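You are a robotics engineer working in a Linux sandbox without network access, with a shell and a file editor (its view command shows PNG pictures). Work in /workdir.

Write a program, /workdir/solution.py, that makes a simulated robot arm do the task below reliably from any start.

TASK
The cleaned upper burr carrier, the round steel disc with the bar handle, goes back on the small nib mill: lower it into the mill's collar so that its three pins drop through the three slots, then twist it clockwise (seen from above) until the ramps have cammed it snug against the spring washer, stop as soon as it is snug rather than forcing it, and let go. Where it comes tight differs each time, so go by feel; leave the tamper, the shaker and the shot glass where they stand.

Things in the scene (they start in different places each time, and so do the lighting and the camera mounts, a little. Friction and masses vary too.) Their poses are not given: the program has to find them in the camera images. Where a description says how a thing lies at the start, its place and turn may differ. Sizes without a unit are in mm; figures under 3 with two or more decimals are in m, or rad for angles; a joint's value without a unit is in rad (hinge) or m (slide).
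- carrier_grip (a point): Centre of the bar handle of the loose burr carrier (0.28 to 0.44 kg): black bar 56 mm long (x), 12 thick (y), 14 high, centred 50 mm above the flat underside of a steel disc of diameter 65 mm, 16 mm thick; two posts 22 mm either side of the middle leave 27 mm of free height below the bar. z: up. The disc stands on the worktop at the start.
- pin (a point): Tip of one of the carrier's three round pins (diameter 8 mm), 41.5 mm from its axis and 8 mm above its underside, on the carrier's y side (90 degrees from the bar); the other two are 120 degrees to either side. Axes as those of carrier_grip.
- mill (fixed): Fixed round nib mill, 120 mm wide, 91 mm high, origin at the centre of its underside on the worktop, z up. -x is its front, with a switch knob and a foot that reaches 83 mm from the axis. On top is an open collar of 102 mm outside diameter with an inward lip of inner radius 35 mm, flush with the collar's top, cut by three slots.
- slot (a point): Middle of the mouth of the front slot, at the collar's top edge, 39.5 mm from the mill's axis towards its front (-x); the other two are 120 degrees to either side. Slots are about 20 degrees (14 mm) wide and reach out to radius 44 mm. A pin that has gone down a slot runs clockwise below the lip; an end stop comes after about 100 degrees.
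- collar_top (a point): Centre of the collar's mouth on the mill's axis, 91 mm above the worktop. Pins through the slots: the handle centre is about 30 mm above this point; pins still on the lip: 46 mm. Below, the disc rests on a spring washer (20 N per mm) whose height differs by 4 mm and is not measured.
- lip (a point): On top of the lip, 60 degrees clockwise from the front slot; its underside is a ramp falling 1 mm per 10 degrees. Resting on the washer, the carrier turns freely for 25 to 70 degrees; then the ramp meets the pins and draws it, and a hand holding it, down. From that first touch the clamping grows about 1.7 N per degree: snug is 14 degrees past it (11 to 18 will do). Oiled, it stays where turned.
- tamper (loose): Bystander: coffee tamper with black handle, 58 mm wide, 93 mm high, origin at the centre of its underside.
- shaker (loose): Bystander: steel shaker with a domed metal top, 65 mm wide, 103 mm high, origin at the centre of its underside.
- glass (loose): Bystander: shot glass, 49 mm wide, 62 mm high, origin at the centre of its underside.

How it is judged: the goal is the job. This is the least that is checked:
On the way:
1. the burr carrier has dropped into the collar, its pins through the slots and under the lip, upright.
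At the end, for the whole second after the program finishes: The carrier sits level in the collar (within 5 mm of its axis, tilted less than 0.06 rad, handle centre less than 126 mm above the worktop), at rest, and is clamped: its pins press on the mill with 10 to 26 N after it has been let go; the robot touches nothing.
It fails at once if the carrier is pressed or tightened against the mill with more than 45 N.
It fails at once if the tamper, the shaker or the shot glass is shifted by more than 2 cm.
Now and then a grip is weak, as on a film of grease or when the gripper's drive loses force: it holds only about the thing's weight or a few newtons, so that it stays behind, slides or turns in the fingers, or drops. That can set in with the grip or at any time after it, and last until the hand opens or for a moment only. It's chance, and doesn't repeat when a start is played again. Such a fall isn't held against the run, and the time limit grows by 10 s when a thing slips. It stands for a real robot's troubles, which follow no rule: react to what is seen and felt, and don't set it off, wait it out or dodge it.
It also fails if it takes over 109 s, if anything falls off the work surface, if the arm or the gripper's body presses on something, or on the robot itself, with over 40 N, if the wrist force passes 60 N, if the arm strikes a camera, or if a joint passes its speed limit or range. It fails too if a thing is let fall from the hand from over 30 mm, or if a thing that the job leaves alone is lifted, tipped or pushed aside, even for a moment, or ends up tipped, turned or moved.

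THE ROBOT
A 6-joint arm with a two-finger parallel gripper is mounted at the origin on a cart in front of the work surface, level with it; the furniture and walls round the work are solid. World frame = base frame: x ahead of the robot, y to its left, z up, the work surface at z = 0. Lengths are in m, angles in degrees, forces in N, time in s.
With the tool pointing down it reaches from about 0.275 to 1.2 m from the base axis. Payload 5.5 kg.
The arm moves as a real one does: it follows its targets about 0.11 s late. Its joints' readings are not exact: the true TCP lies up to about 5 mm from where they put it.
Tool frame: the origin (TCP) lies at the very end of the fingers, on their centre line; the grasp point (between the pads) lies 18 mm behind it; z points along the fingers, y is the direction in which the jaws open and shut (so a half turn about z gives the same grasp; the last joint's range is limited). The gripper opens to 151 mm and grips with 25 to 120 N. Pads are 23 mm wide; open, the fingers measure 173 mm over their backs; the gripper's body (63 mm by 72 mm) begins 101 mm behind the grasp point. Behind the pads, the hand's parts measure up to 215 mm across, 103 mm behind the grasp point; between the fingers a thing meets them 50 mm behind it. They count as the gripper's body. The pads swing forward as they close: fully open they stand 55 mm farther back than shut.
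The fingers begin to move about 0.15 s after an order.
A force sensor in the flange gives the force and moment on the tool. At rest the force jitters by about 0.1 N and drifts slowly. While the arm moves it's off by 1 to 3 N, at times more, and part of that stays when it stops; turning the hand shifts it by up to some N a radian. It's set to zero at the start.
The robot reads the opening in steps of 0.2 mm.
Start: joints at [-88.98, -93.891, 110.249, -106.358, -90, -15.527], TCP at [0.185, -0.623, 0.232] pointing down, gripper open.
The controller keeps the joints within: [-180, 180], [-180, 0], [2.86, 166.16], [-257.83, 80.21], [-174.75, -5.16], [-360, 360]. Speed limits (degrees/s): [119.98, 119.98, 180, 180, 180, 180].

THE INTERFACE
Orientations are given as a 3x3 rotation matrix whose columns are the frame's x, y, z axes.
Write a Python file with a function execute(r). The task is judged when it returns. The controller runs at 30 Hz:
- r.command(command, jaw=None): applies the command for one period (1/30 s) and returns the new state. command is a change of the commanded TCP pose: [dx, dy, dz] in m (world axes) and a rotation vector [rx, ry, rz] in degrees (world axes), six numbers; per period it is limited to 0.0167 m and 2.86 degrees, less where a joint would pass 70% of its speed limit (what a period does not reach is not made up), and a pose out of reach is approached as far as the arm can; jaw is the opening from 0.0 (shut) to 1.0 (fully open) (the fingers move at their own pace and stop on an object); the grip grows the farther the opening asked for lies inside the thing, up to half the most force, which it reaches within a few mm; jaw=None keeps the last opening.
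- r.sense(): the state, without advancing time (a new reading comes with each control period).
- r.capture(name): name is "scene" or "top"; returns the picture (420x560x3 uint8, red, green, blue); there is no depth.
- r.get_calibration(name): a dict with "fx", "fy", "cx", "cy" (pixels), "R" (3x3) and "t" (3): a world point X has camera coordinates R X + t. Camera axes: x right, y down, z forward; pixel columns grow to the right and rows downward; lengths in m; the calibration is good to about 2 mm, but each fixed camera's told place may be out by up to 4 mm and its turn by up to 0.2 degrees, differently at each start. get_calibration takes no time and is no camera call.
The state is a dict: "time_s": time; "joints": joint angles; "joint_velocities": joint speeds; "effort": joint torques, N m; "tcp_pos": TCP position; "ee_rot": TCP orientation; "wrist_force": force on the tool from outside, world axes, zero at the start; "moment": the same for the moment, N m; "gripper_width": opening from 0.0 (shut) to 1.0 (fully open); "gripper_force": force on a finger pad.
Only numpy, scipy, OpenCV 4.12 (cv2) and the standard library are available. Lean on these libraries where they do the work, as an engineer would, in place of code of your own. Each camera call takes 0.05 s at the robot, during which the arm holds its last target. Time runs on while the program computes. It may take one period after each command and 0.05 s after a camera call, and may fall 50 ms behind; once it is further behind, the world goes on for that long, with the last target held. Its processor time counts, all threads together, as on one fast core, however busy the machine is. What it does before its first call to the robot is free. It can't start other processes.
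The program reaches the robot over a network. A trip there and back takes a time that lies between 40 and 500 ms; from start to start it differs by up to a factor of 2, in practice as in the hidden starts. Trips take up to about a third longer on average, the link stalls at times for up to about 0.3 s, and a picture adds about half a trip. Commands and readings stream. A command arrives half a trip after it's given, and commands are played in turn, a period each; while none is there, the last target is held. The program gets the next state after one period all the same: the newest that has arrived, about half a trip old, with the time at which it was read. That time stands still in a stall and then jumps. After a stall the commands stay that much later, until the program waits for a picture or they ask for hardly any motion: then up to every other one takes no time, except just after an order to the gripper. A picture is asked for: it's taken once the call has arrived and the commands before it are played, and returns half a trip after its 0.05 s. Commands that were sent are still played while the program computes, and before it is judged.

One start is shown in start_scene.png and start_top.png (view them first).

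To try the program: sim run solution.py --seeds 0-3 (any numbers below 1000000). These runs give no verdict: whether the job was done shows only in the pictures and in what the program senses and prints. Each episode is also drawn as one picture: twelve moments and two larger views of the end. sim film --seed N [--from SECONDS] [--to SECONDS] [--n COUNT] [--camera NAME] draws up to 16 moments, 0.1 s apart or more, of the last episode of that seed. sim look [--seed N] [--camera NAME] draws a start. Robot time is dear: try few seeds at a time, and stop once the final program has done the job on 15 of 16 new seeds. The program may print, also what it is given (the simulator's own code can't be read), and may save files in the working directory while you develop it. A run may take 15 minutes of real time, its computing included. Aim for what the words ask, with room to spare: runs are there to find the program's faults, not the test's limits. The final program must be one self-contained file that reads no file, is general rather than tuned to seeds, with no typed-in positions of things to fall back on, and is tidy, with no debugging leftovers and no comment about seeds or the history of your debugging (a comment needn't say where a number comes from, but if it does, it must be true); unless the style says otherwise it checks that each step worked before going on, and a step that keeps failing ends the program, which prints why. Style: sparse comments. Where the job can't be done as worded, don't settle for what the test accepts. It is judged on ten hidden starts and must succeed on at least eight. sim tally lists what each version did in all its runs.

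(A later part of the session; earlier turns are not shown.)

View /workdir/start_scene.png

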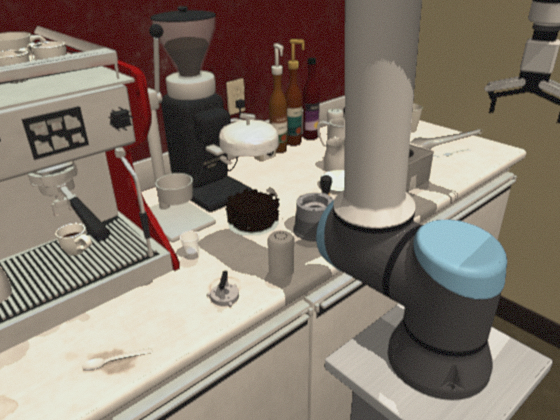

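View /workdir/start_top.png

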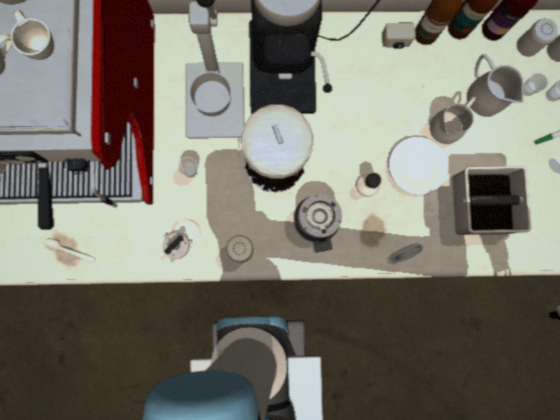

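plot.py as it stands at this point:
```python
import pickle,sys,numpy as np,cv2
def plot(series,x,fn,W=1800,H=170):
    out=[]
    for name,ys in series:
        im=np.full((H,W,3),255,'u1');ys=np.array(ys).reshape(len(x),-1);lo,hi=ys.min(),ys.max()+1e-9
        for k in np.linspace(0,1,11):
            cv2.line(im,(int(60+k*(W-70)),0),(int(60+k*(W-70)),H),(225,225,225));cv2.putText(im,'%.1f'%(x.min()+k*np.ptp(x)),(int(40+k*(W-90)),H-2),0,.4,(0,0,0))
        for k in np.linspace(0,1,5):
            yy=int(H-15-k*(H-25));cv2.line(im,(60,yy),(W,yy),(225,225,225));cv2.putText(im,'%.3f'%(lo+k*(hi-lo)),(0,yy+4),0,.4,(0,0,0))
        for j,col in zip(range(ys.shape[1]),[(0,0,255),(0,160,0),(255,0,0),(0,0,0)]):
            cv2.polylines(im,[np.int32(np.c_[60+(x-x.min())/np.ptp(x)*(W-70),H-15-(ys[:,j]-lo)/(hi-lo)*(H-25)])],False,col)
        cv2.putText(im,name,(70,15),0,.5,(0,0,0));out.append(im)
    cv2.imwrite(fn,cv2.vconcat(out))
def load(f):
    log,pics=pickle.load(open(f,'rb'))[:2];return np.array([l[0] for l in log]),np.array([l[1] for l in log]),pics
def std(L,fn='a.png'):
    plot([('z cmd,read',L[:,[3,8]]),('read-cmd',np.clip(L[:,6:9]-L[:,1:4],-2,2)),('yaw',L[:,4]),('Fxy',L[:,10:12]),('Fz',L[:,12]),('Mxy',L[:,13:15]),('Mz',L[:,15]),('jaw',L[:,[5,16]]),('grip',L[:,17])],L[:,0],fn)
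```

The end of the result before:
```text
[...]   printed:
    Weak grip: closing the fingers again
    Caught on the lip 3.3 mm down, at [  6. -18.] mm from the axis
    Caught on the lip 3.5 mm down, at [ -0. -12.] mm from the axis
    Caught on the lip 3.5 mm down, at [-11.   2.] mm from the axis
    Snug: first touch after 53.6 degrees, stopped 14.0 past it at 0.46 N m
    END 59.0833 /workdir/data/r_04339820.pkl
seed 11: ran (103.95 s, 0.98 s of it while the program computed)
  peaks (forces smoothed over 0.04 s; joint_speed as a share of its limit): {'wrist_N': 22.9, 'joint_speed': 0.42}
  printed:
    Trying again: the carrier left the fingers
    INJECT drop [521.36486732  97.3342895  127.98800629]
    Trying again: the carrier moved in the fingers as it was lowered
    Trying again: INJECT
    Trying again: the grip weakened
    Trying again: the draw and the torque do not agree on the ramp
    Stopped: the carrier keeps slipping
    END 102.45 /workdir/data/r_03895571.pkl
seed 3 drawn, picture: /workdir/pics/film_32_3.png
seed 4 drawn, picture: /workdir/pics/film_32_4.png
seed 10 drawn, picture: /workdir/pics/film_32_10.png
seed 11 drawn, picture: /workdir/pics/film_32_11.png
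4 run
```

```bash
cd /workdir; cat > p2.py <<'E'
from plot import *
f,a,b,fn=sys.argv[1:];T,L,p=load('data/r_%s.pkl'%f);Q=L[(L[:,0]>float(a))&(L[:,0]<float(b))];m=np.median(Q[:,1:3],0)
plot([('z',np.clip(Q[:,[3,8]],0,165)),('xy',np.clip(Q[:,1:3]-m,-10,10)),('dz',np.clip(Q[:,8]-Q[:,3],-1,1)),('yaw',Q[:,4]),('F',Q[:,10:13]),('M',Q[:,13:15]),('Mz',Q[:,15]),('jaw',np.clip(Q[:,[5,16]],0,40)),('grip',Q[:,17])],Q[:,0],fn)
E
ls -lt data | head -6; python3 p2.py 03895571 45 103 b.png; python3 p2.py 02991230 14 103 c.png; sim film --seed 3 --from 26 --to 67 --n 16 --camera top
```

View /workdir/b.png

View /workdir/c.png

```text
total 63176
-rw-r--r-- 1 agent agent 1714564 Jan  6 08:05 r_03895571.pkl
-rw-r--r-- 1 agent agent 1703123 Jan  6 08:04 r_02991230.pkl
-rw-r--r-- 1 agent agent 1384784 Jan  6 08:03 r_02825258.pkl
-rw-r--r-- 1 agent agent 1307541 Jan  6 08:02 r_04339820.pkl
-rw-r--r-- 1 agent agent 1284929 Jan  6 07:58 r_02587604.pkl
picture: /workdir/pics/part_0_3.png
```

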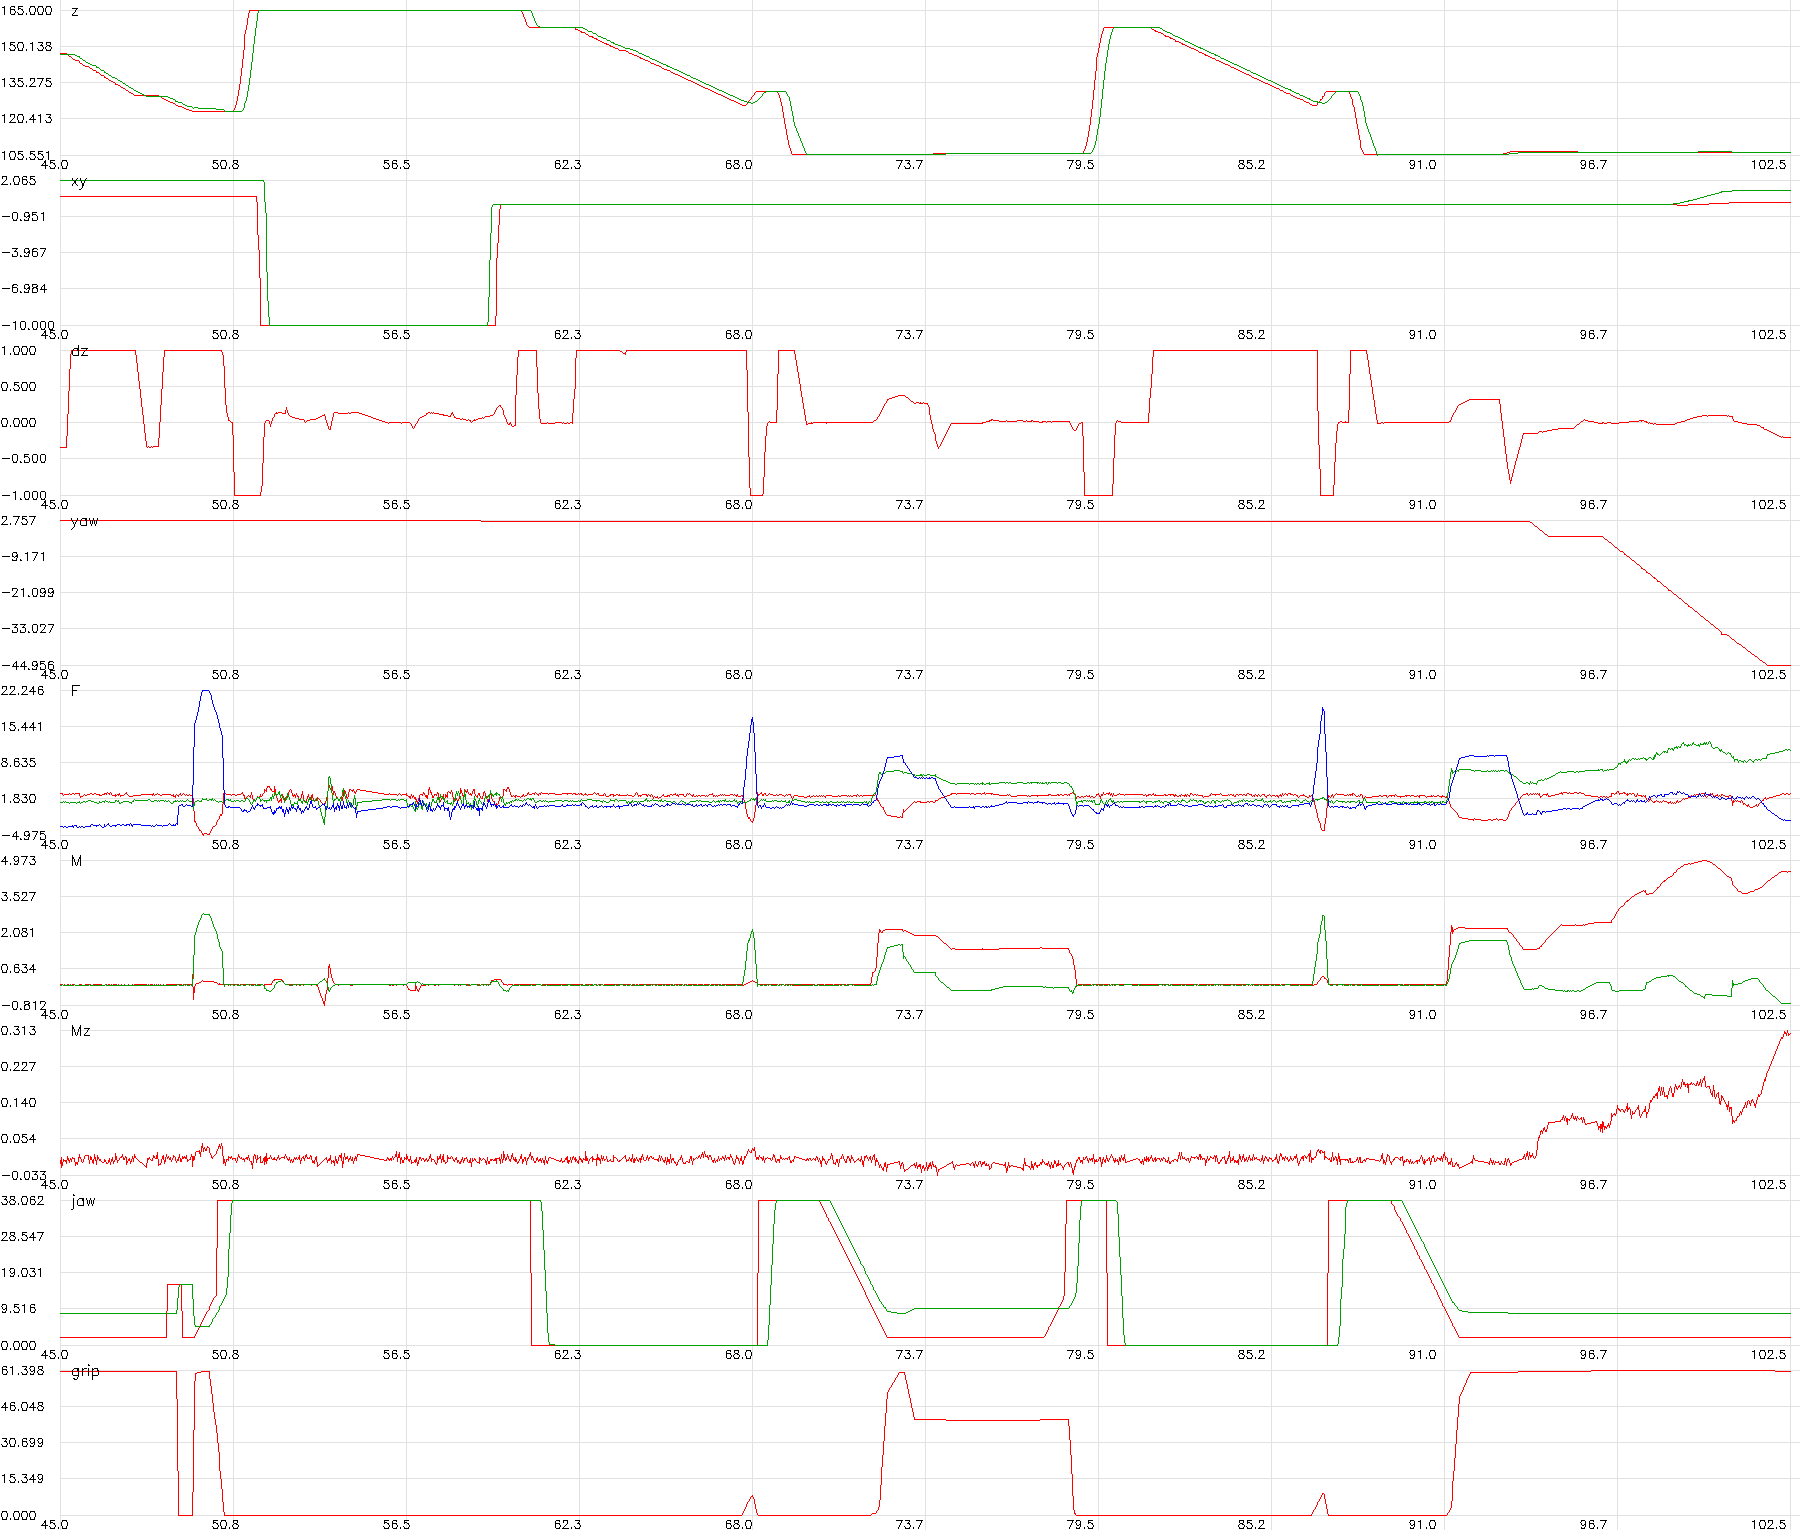

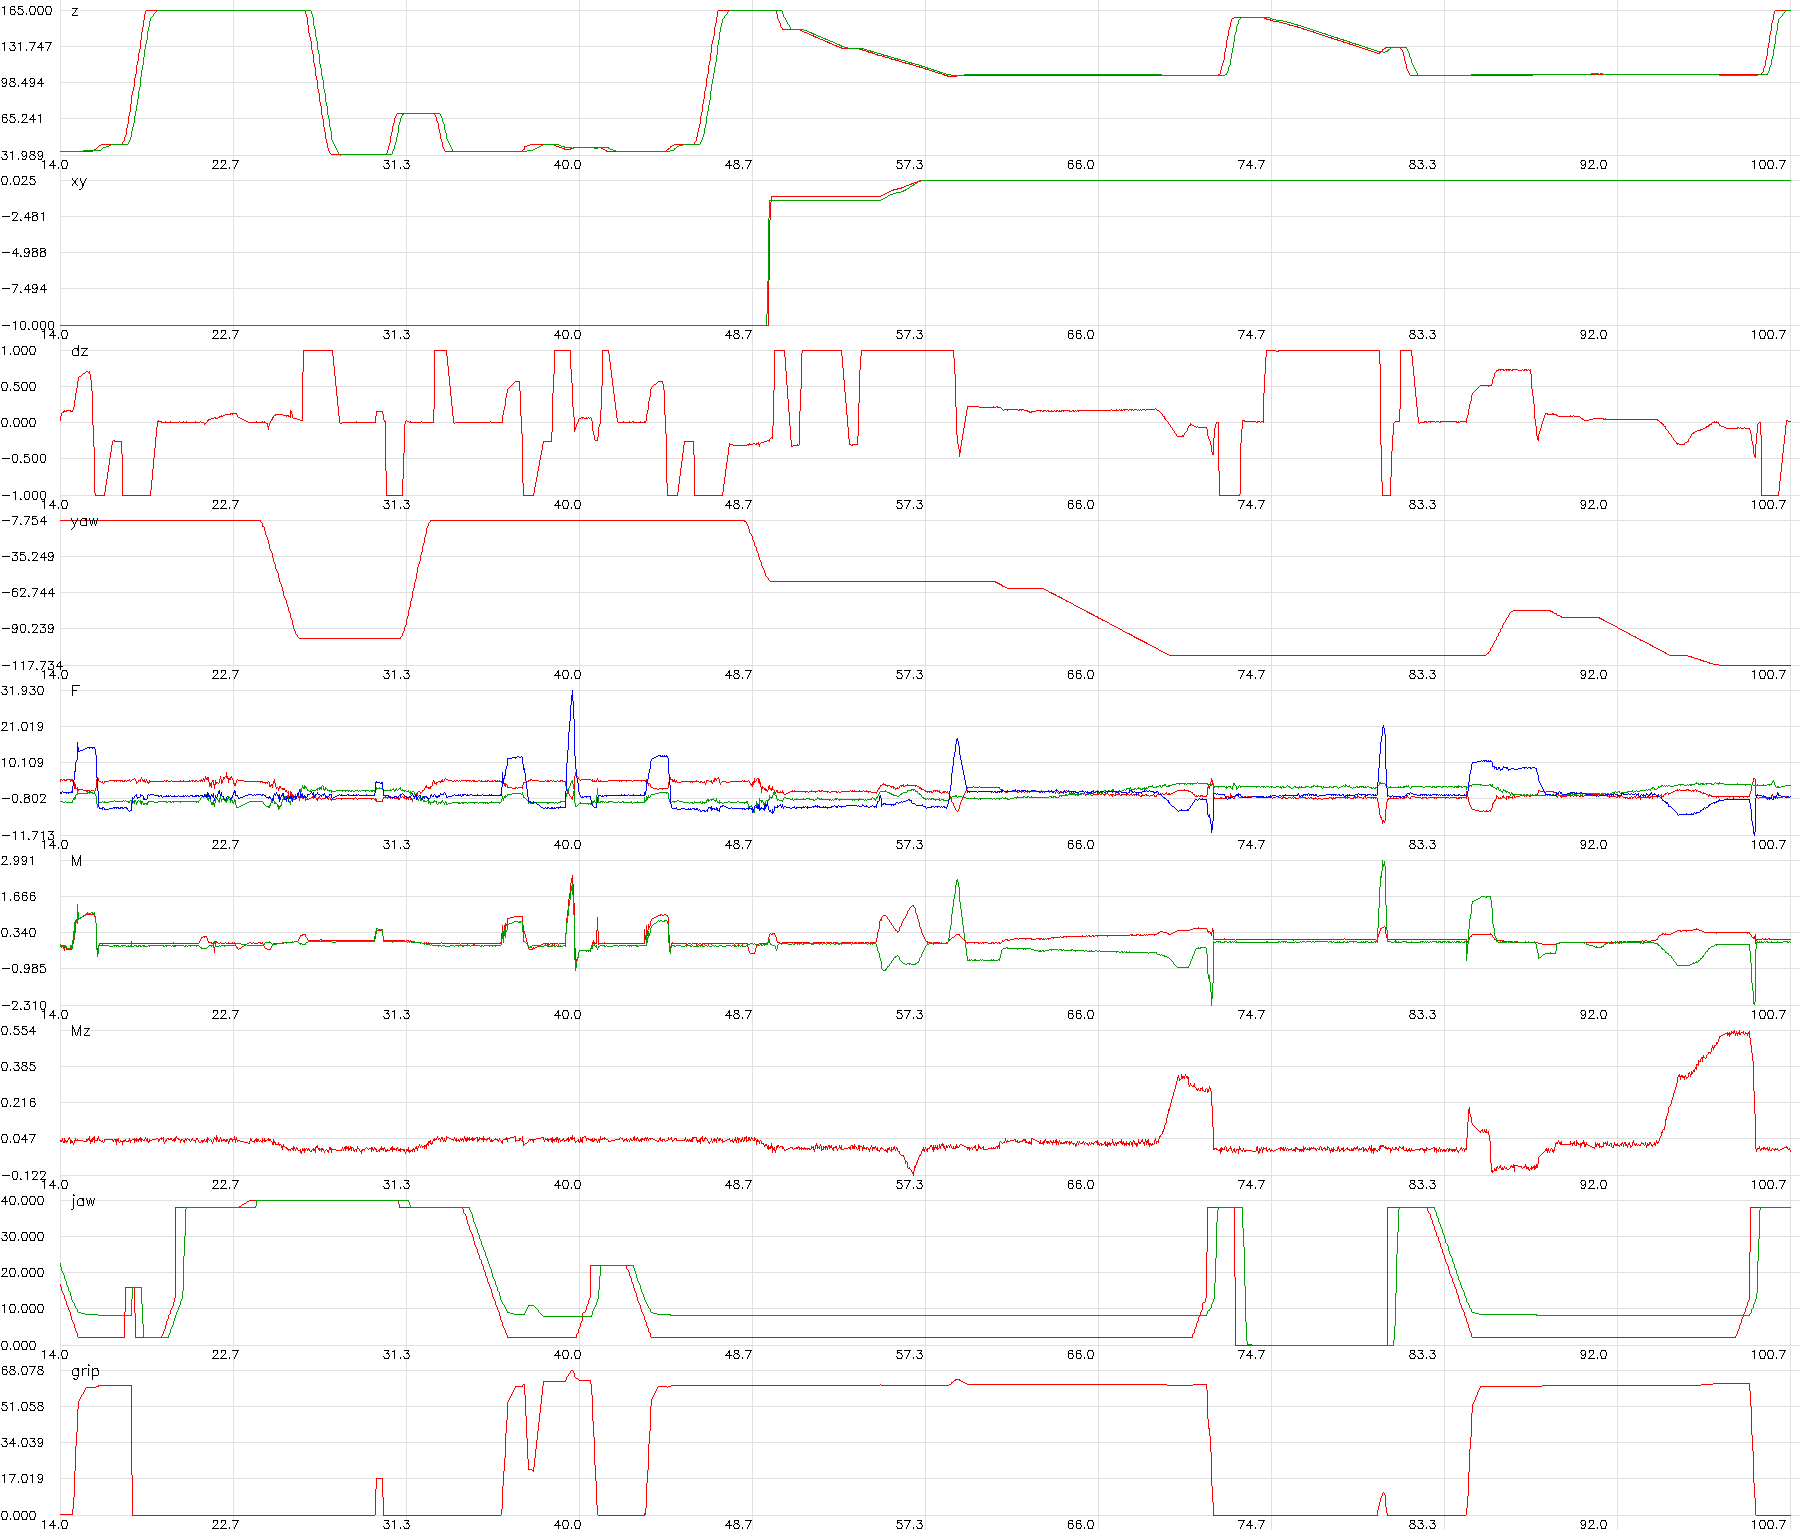

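```bash
cd /workdir; python3 p2.py 02825258 22 70 b.png; python3 p2.py 03895571 12 26 c.png; sim film --seed 3 --from 26 --to 67 --n 16
```

View /workdir/b.png

View /workdir/pics/part_0_3.png

View /workdir/c.png

```text
picture: /workdir/pics/part_1_3.png
```

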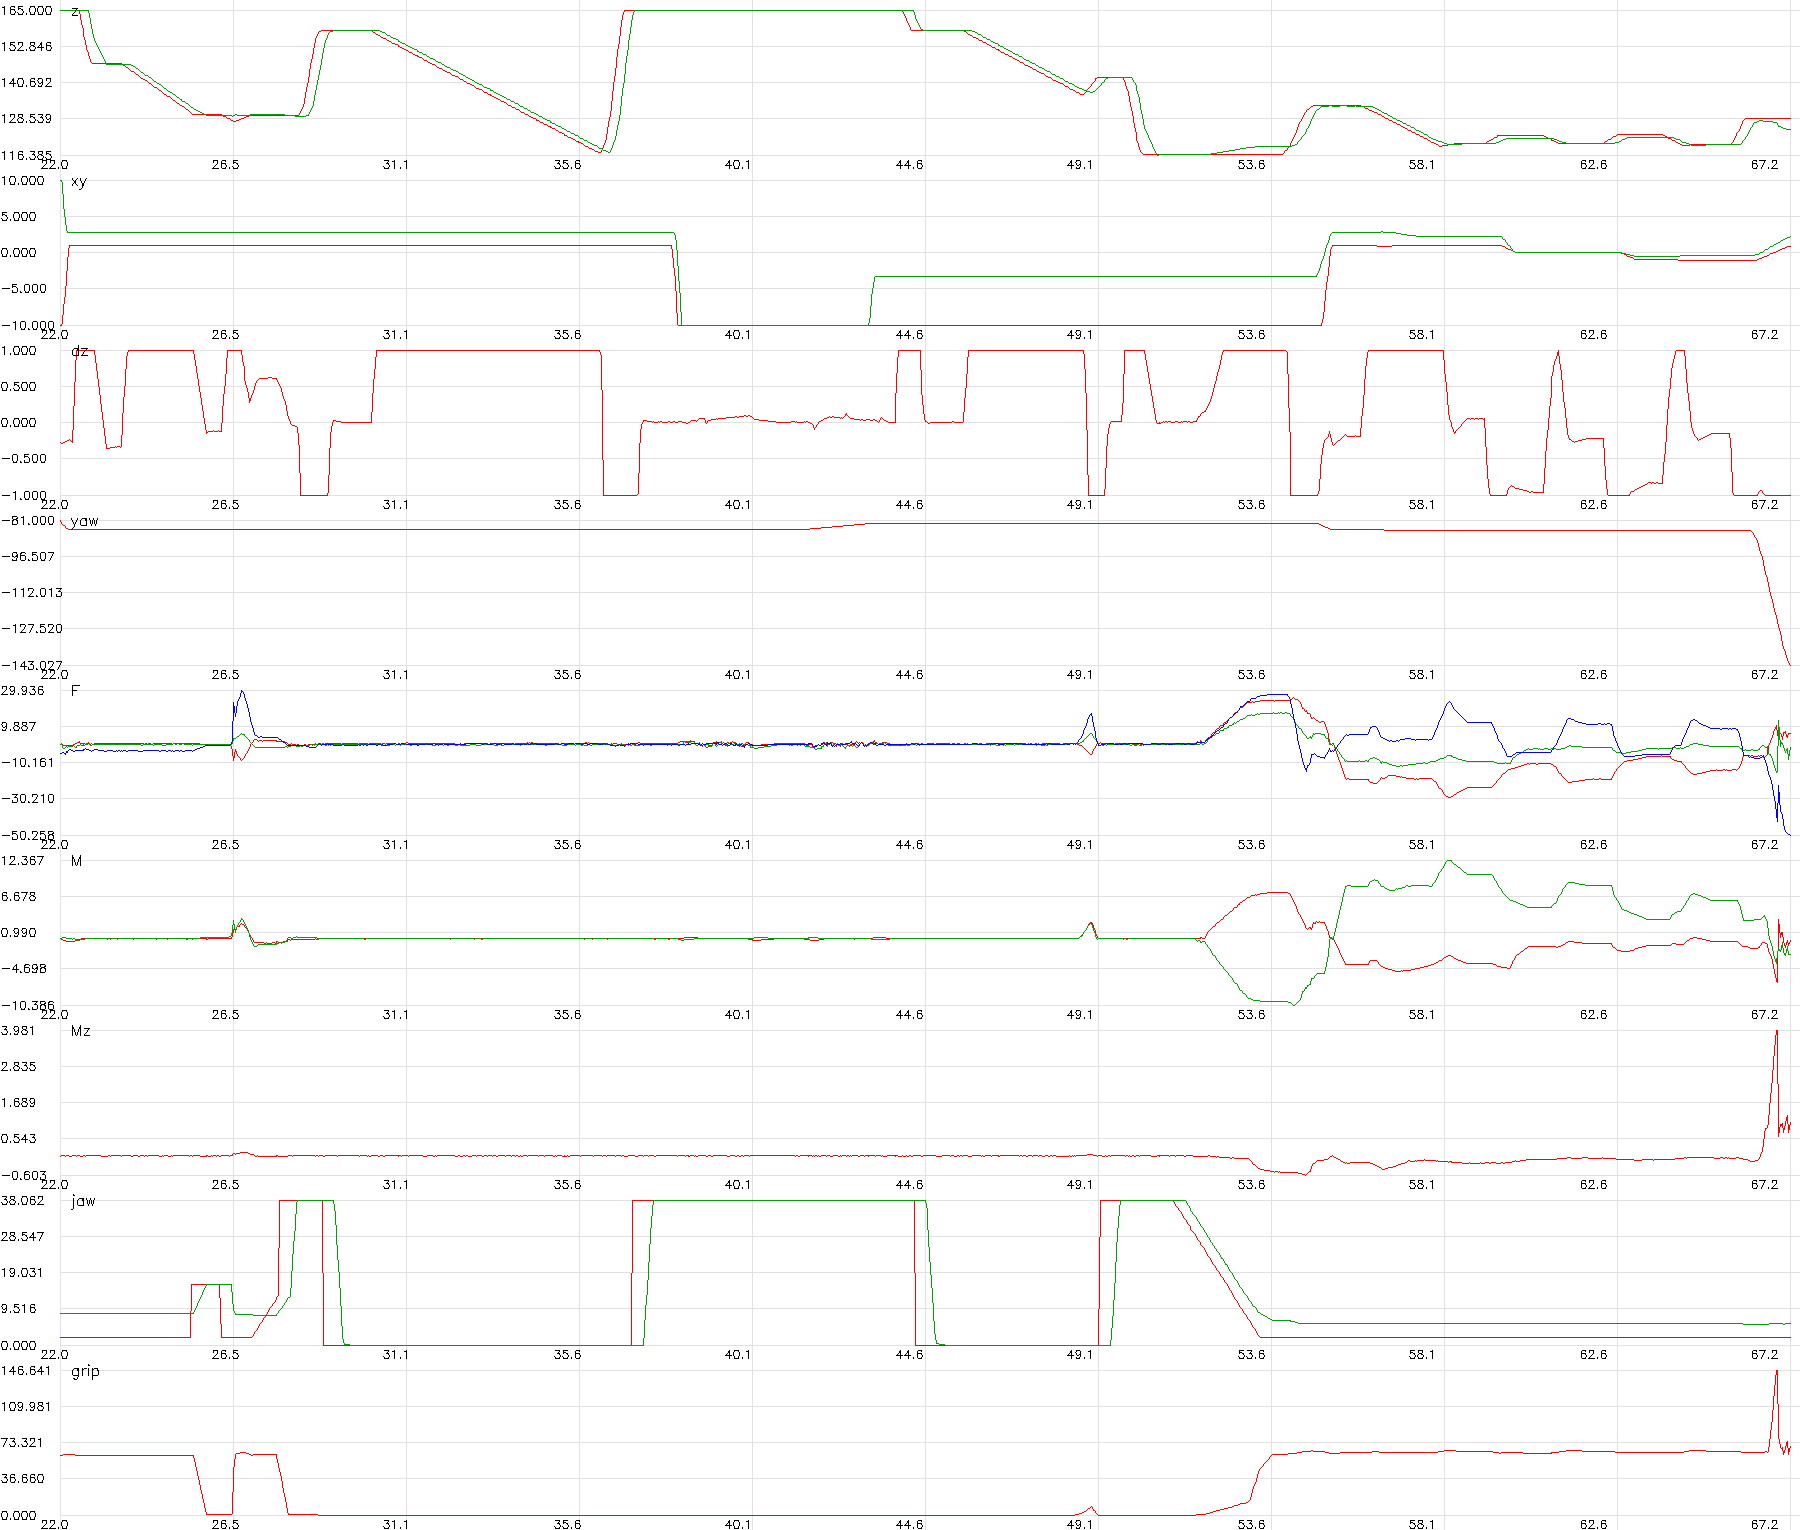

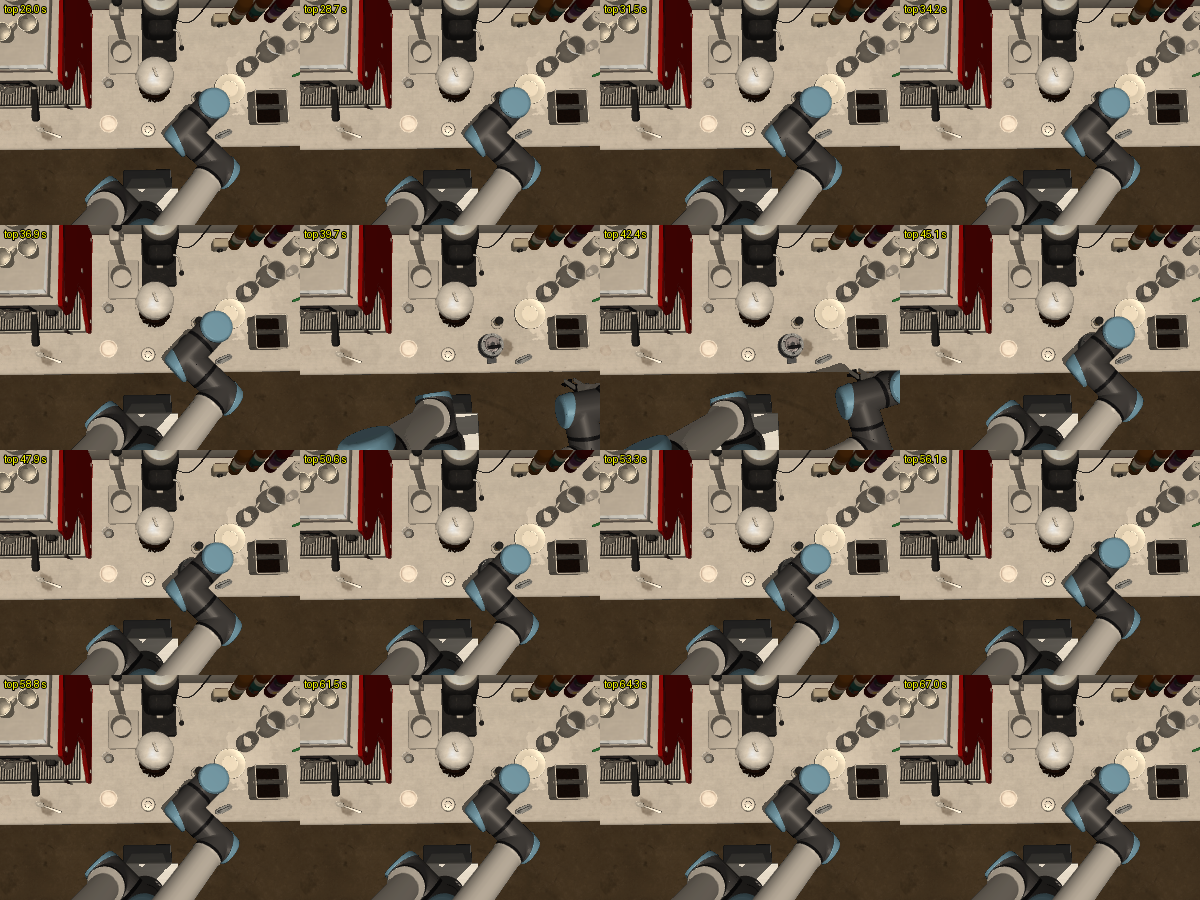

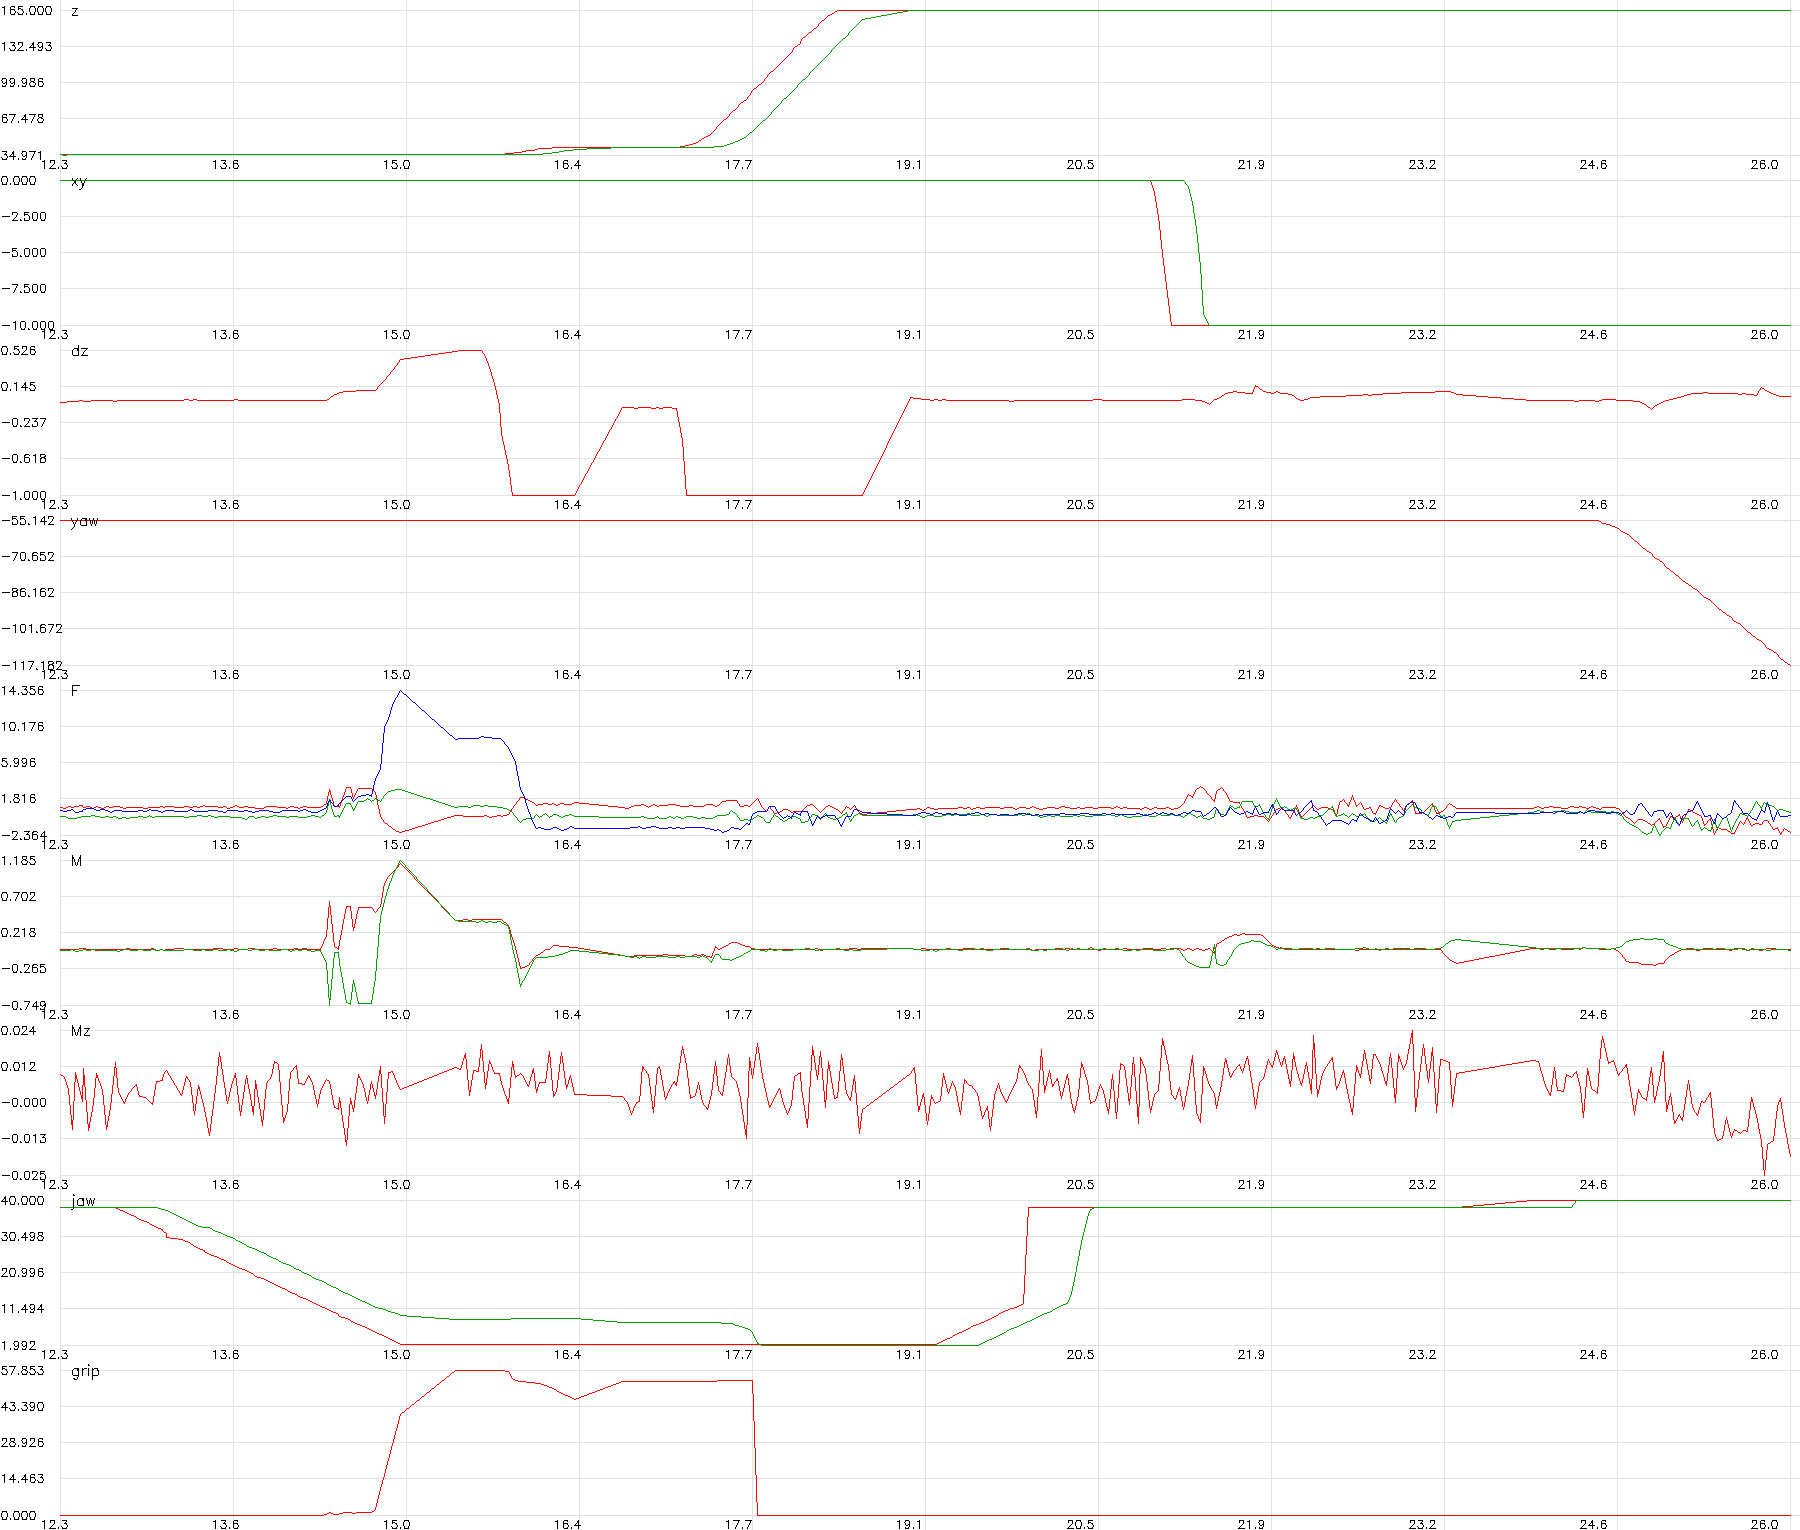

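```bash
cd /workdir; python3 -c "
from plot import *
import glob
np.set_printoptions(precision=2,suppress=True,linewidth=200)
for f in sorted(glob.glob('data/r_*')):
  T,L,p=load(f);L=L[T=='run'];h=(L[:,5]<2.5)&(L[:,17]>3)&(L[:,16]>4);e=np.flatnonzero(np.diff(np.r_[0,h,0]))
  for a,b in zip(e[::2],e[1::2]):
    if b-a>25: Q=L[a:b];Q=Q[Q[:,0]>Q[0,0]+.6];print(f[-12:-4],Q[[0,-1],0],'grip',Q[0,17].round(1),np.percentile(Q[:,17],[0,100]),'w',Q[0,16].round(2),np.percentile(Q[:,16],[0,100]))
"
```

```text
02117413 [15.32 42.93] grip 60.7 [60.66 64.07] w 8.19 [8.19 8.19]
02573947 [16.11 47.73] grip 61.3 [60.4  63.77] w 8.41 [8.19 8.41]
02587604 [16.66 54.83] grip 60.1 [60.08 64.87] w 8.41 [8.19 8.41]
02825258 [16.78 25.43] grip 60.1 [60.05 60.68] w 8.41 [8.19 8.41]
02825258 [53.94 67.15] grip 61.7 [ 61.54 146.64] w 6.42 [5.31 6.42]
02968894 [16.04 19.23] grip 25.0 [20.66 27.4 ] w 10.62 [10.18 10.62]
02968894 [24.48 28.52] grip 18.0 [14.9  20.83] w 11.06 [10.84 11.06]
02968894 [33.74 62.22] grip 60.7 [60.65 63.7 ] w 8.19 [8.19 8.19]
02991230 [15.55 17.25] grip 60.0 [60.04 60.66] w 8.41 [8.19 8.41]
02991230 [37.08 39.88] grip 60.1 [20.51 68.08] w 8.41 [ 7.75 10.84]
02991230 [44.28 70.74] grip 60.1 [60.09 63.83] w 8.41 [8.19 8.41]
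02991230 [85.39 97.97] grip 60.3 [60.26 61.78] w 8.41 [8.19 8.41]
03168452 [15.13 44.52] grip 60.6 [60.6  63.54] w 8.19 [8.19 8.19]
03416983 [16.96 18.75] grip 25.4 [18.57 25.44] w 10.62 [ 8.85 10.84]
03895571 [15.58 17.75] grip 57.9 [46.22 57.85] w 8.63 [5.31 8.85]
03895571 [37.84 48.58] grip 60.1 [60.14 60.72] w 8.41 [8.19 8.41]
03895571 [73.41 77.69] grip 40.6 [39.88 40.63] w 9.52 [9.52 9.52]
03895571 [ 92.38 102.45] grip 60.4 [60.33 61.4 ] w 8.41 [8.19 8.41]
04339820 [16.98 56.51] grip 60.1 [60.15 64.57] w 8.41 [8.19 8.41]
05222338 [16.83 56.29] grip 60.6 [60.62 64.96] w 8.19 [8.19 8.19]
05661840 [15.02 39.18] grip 60.6 [57.59 70.14] w 8.19 [7.08 8.19]
```

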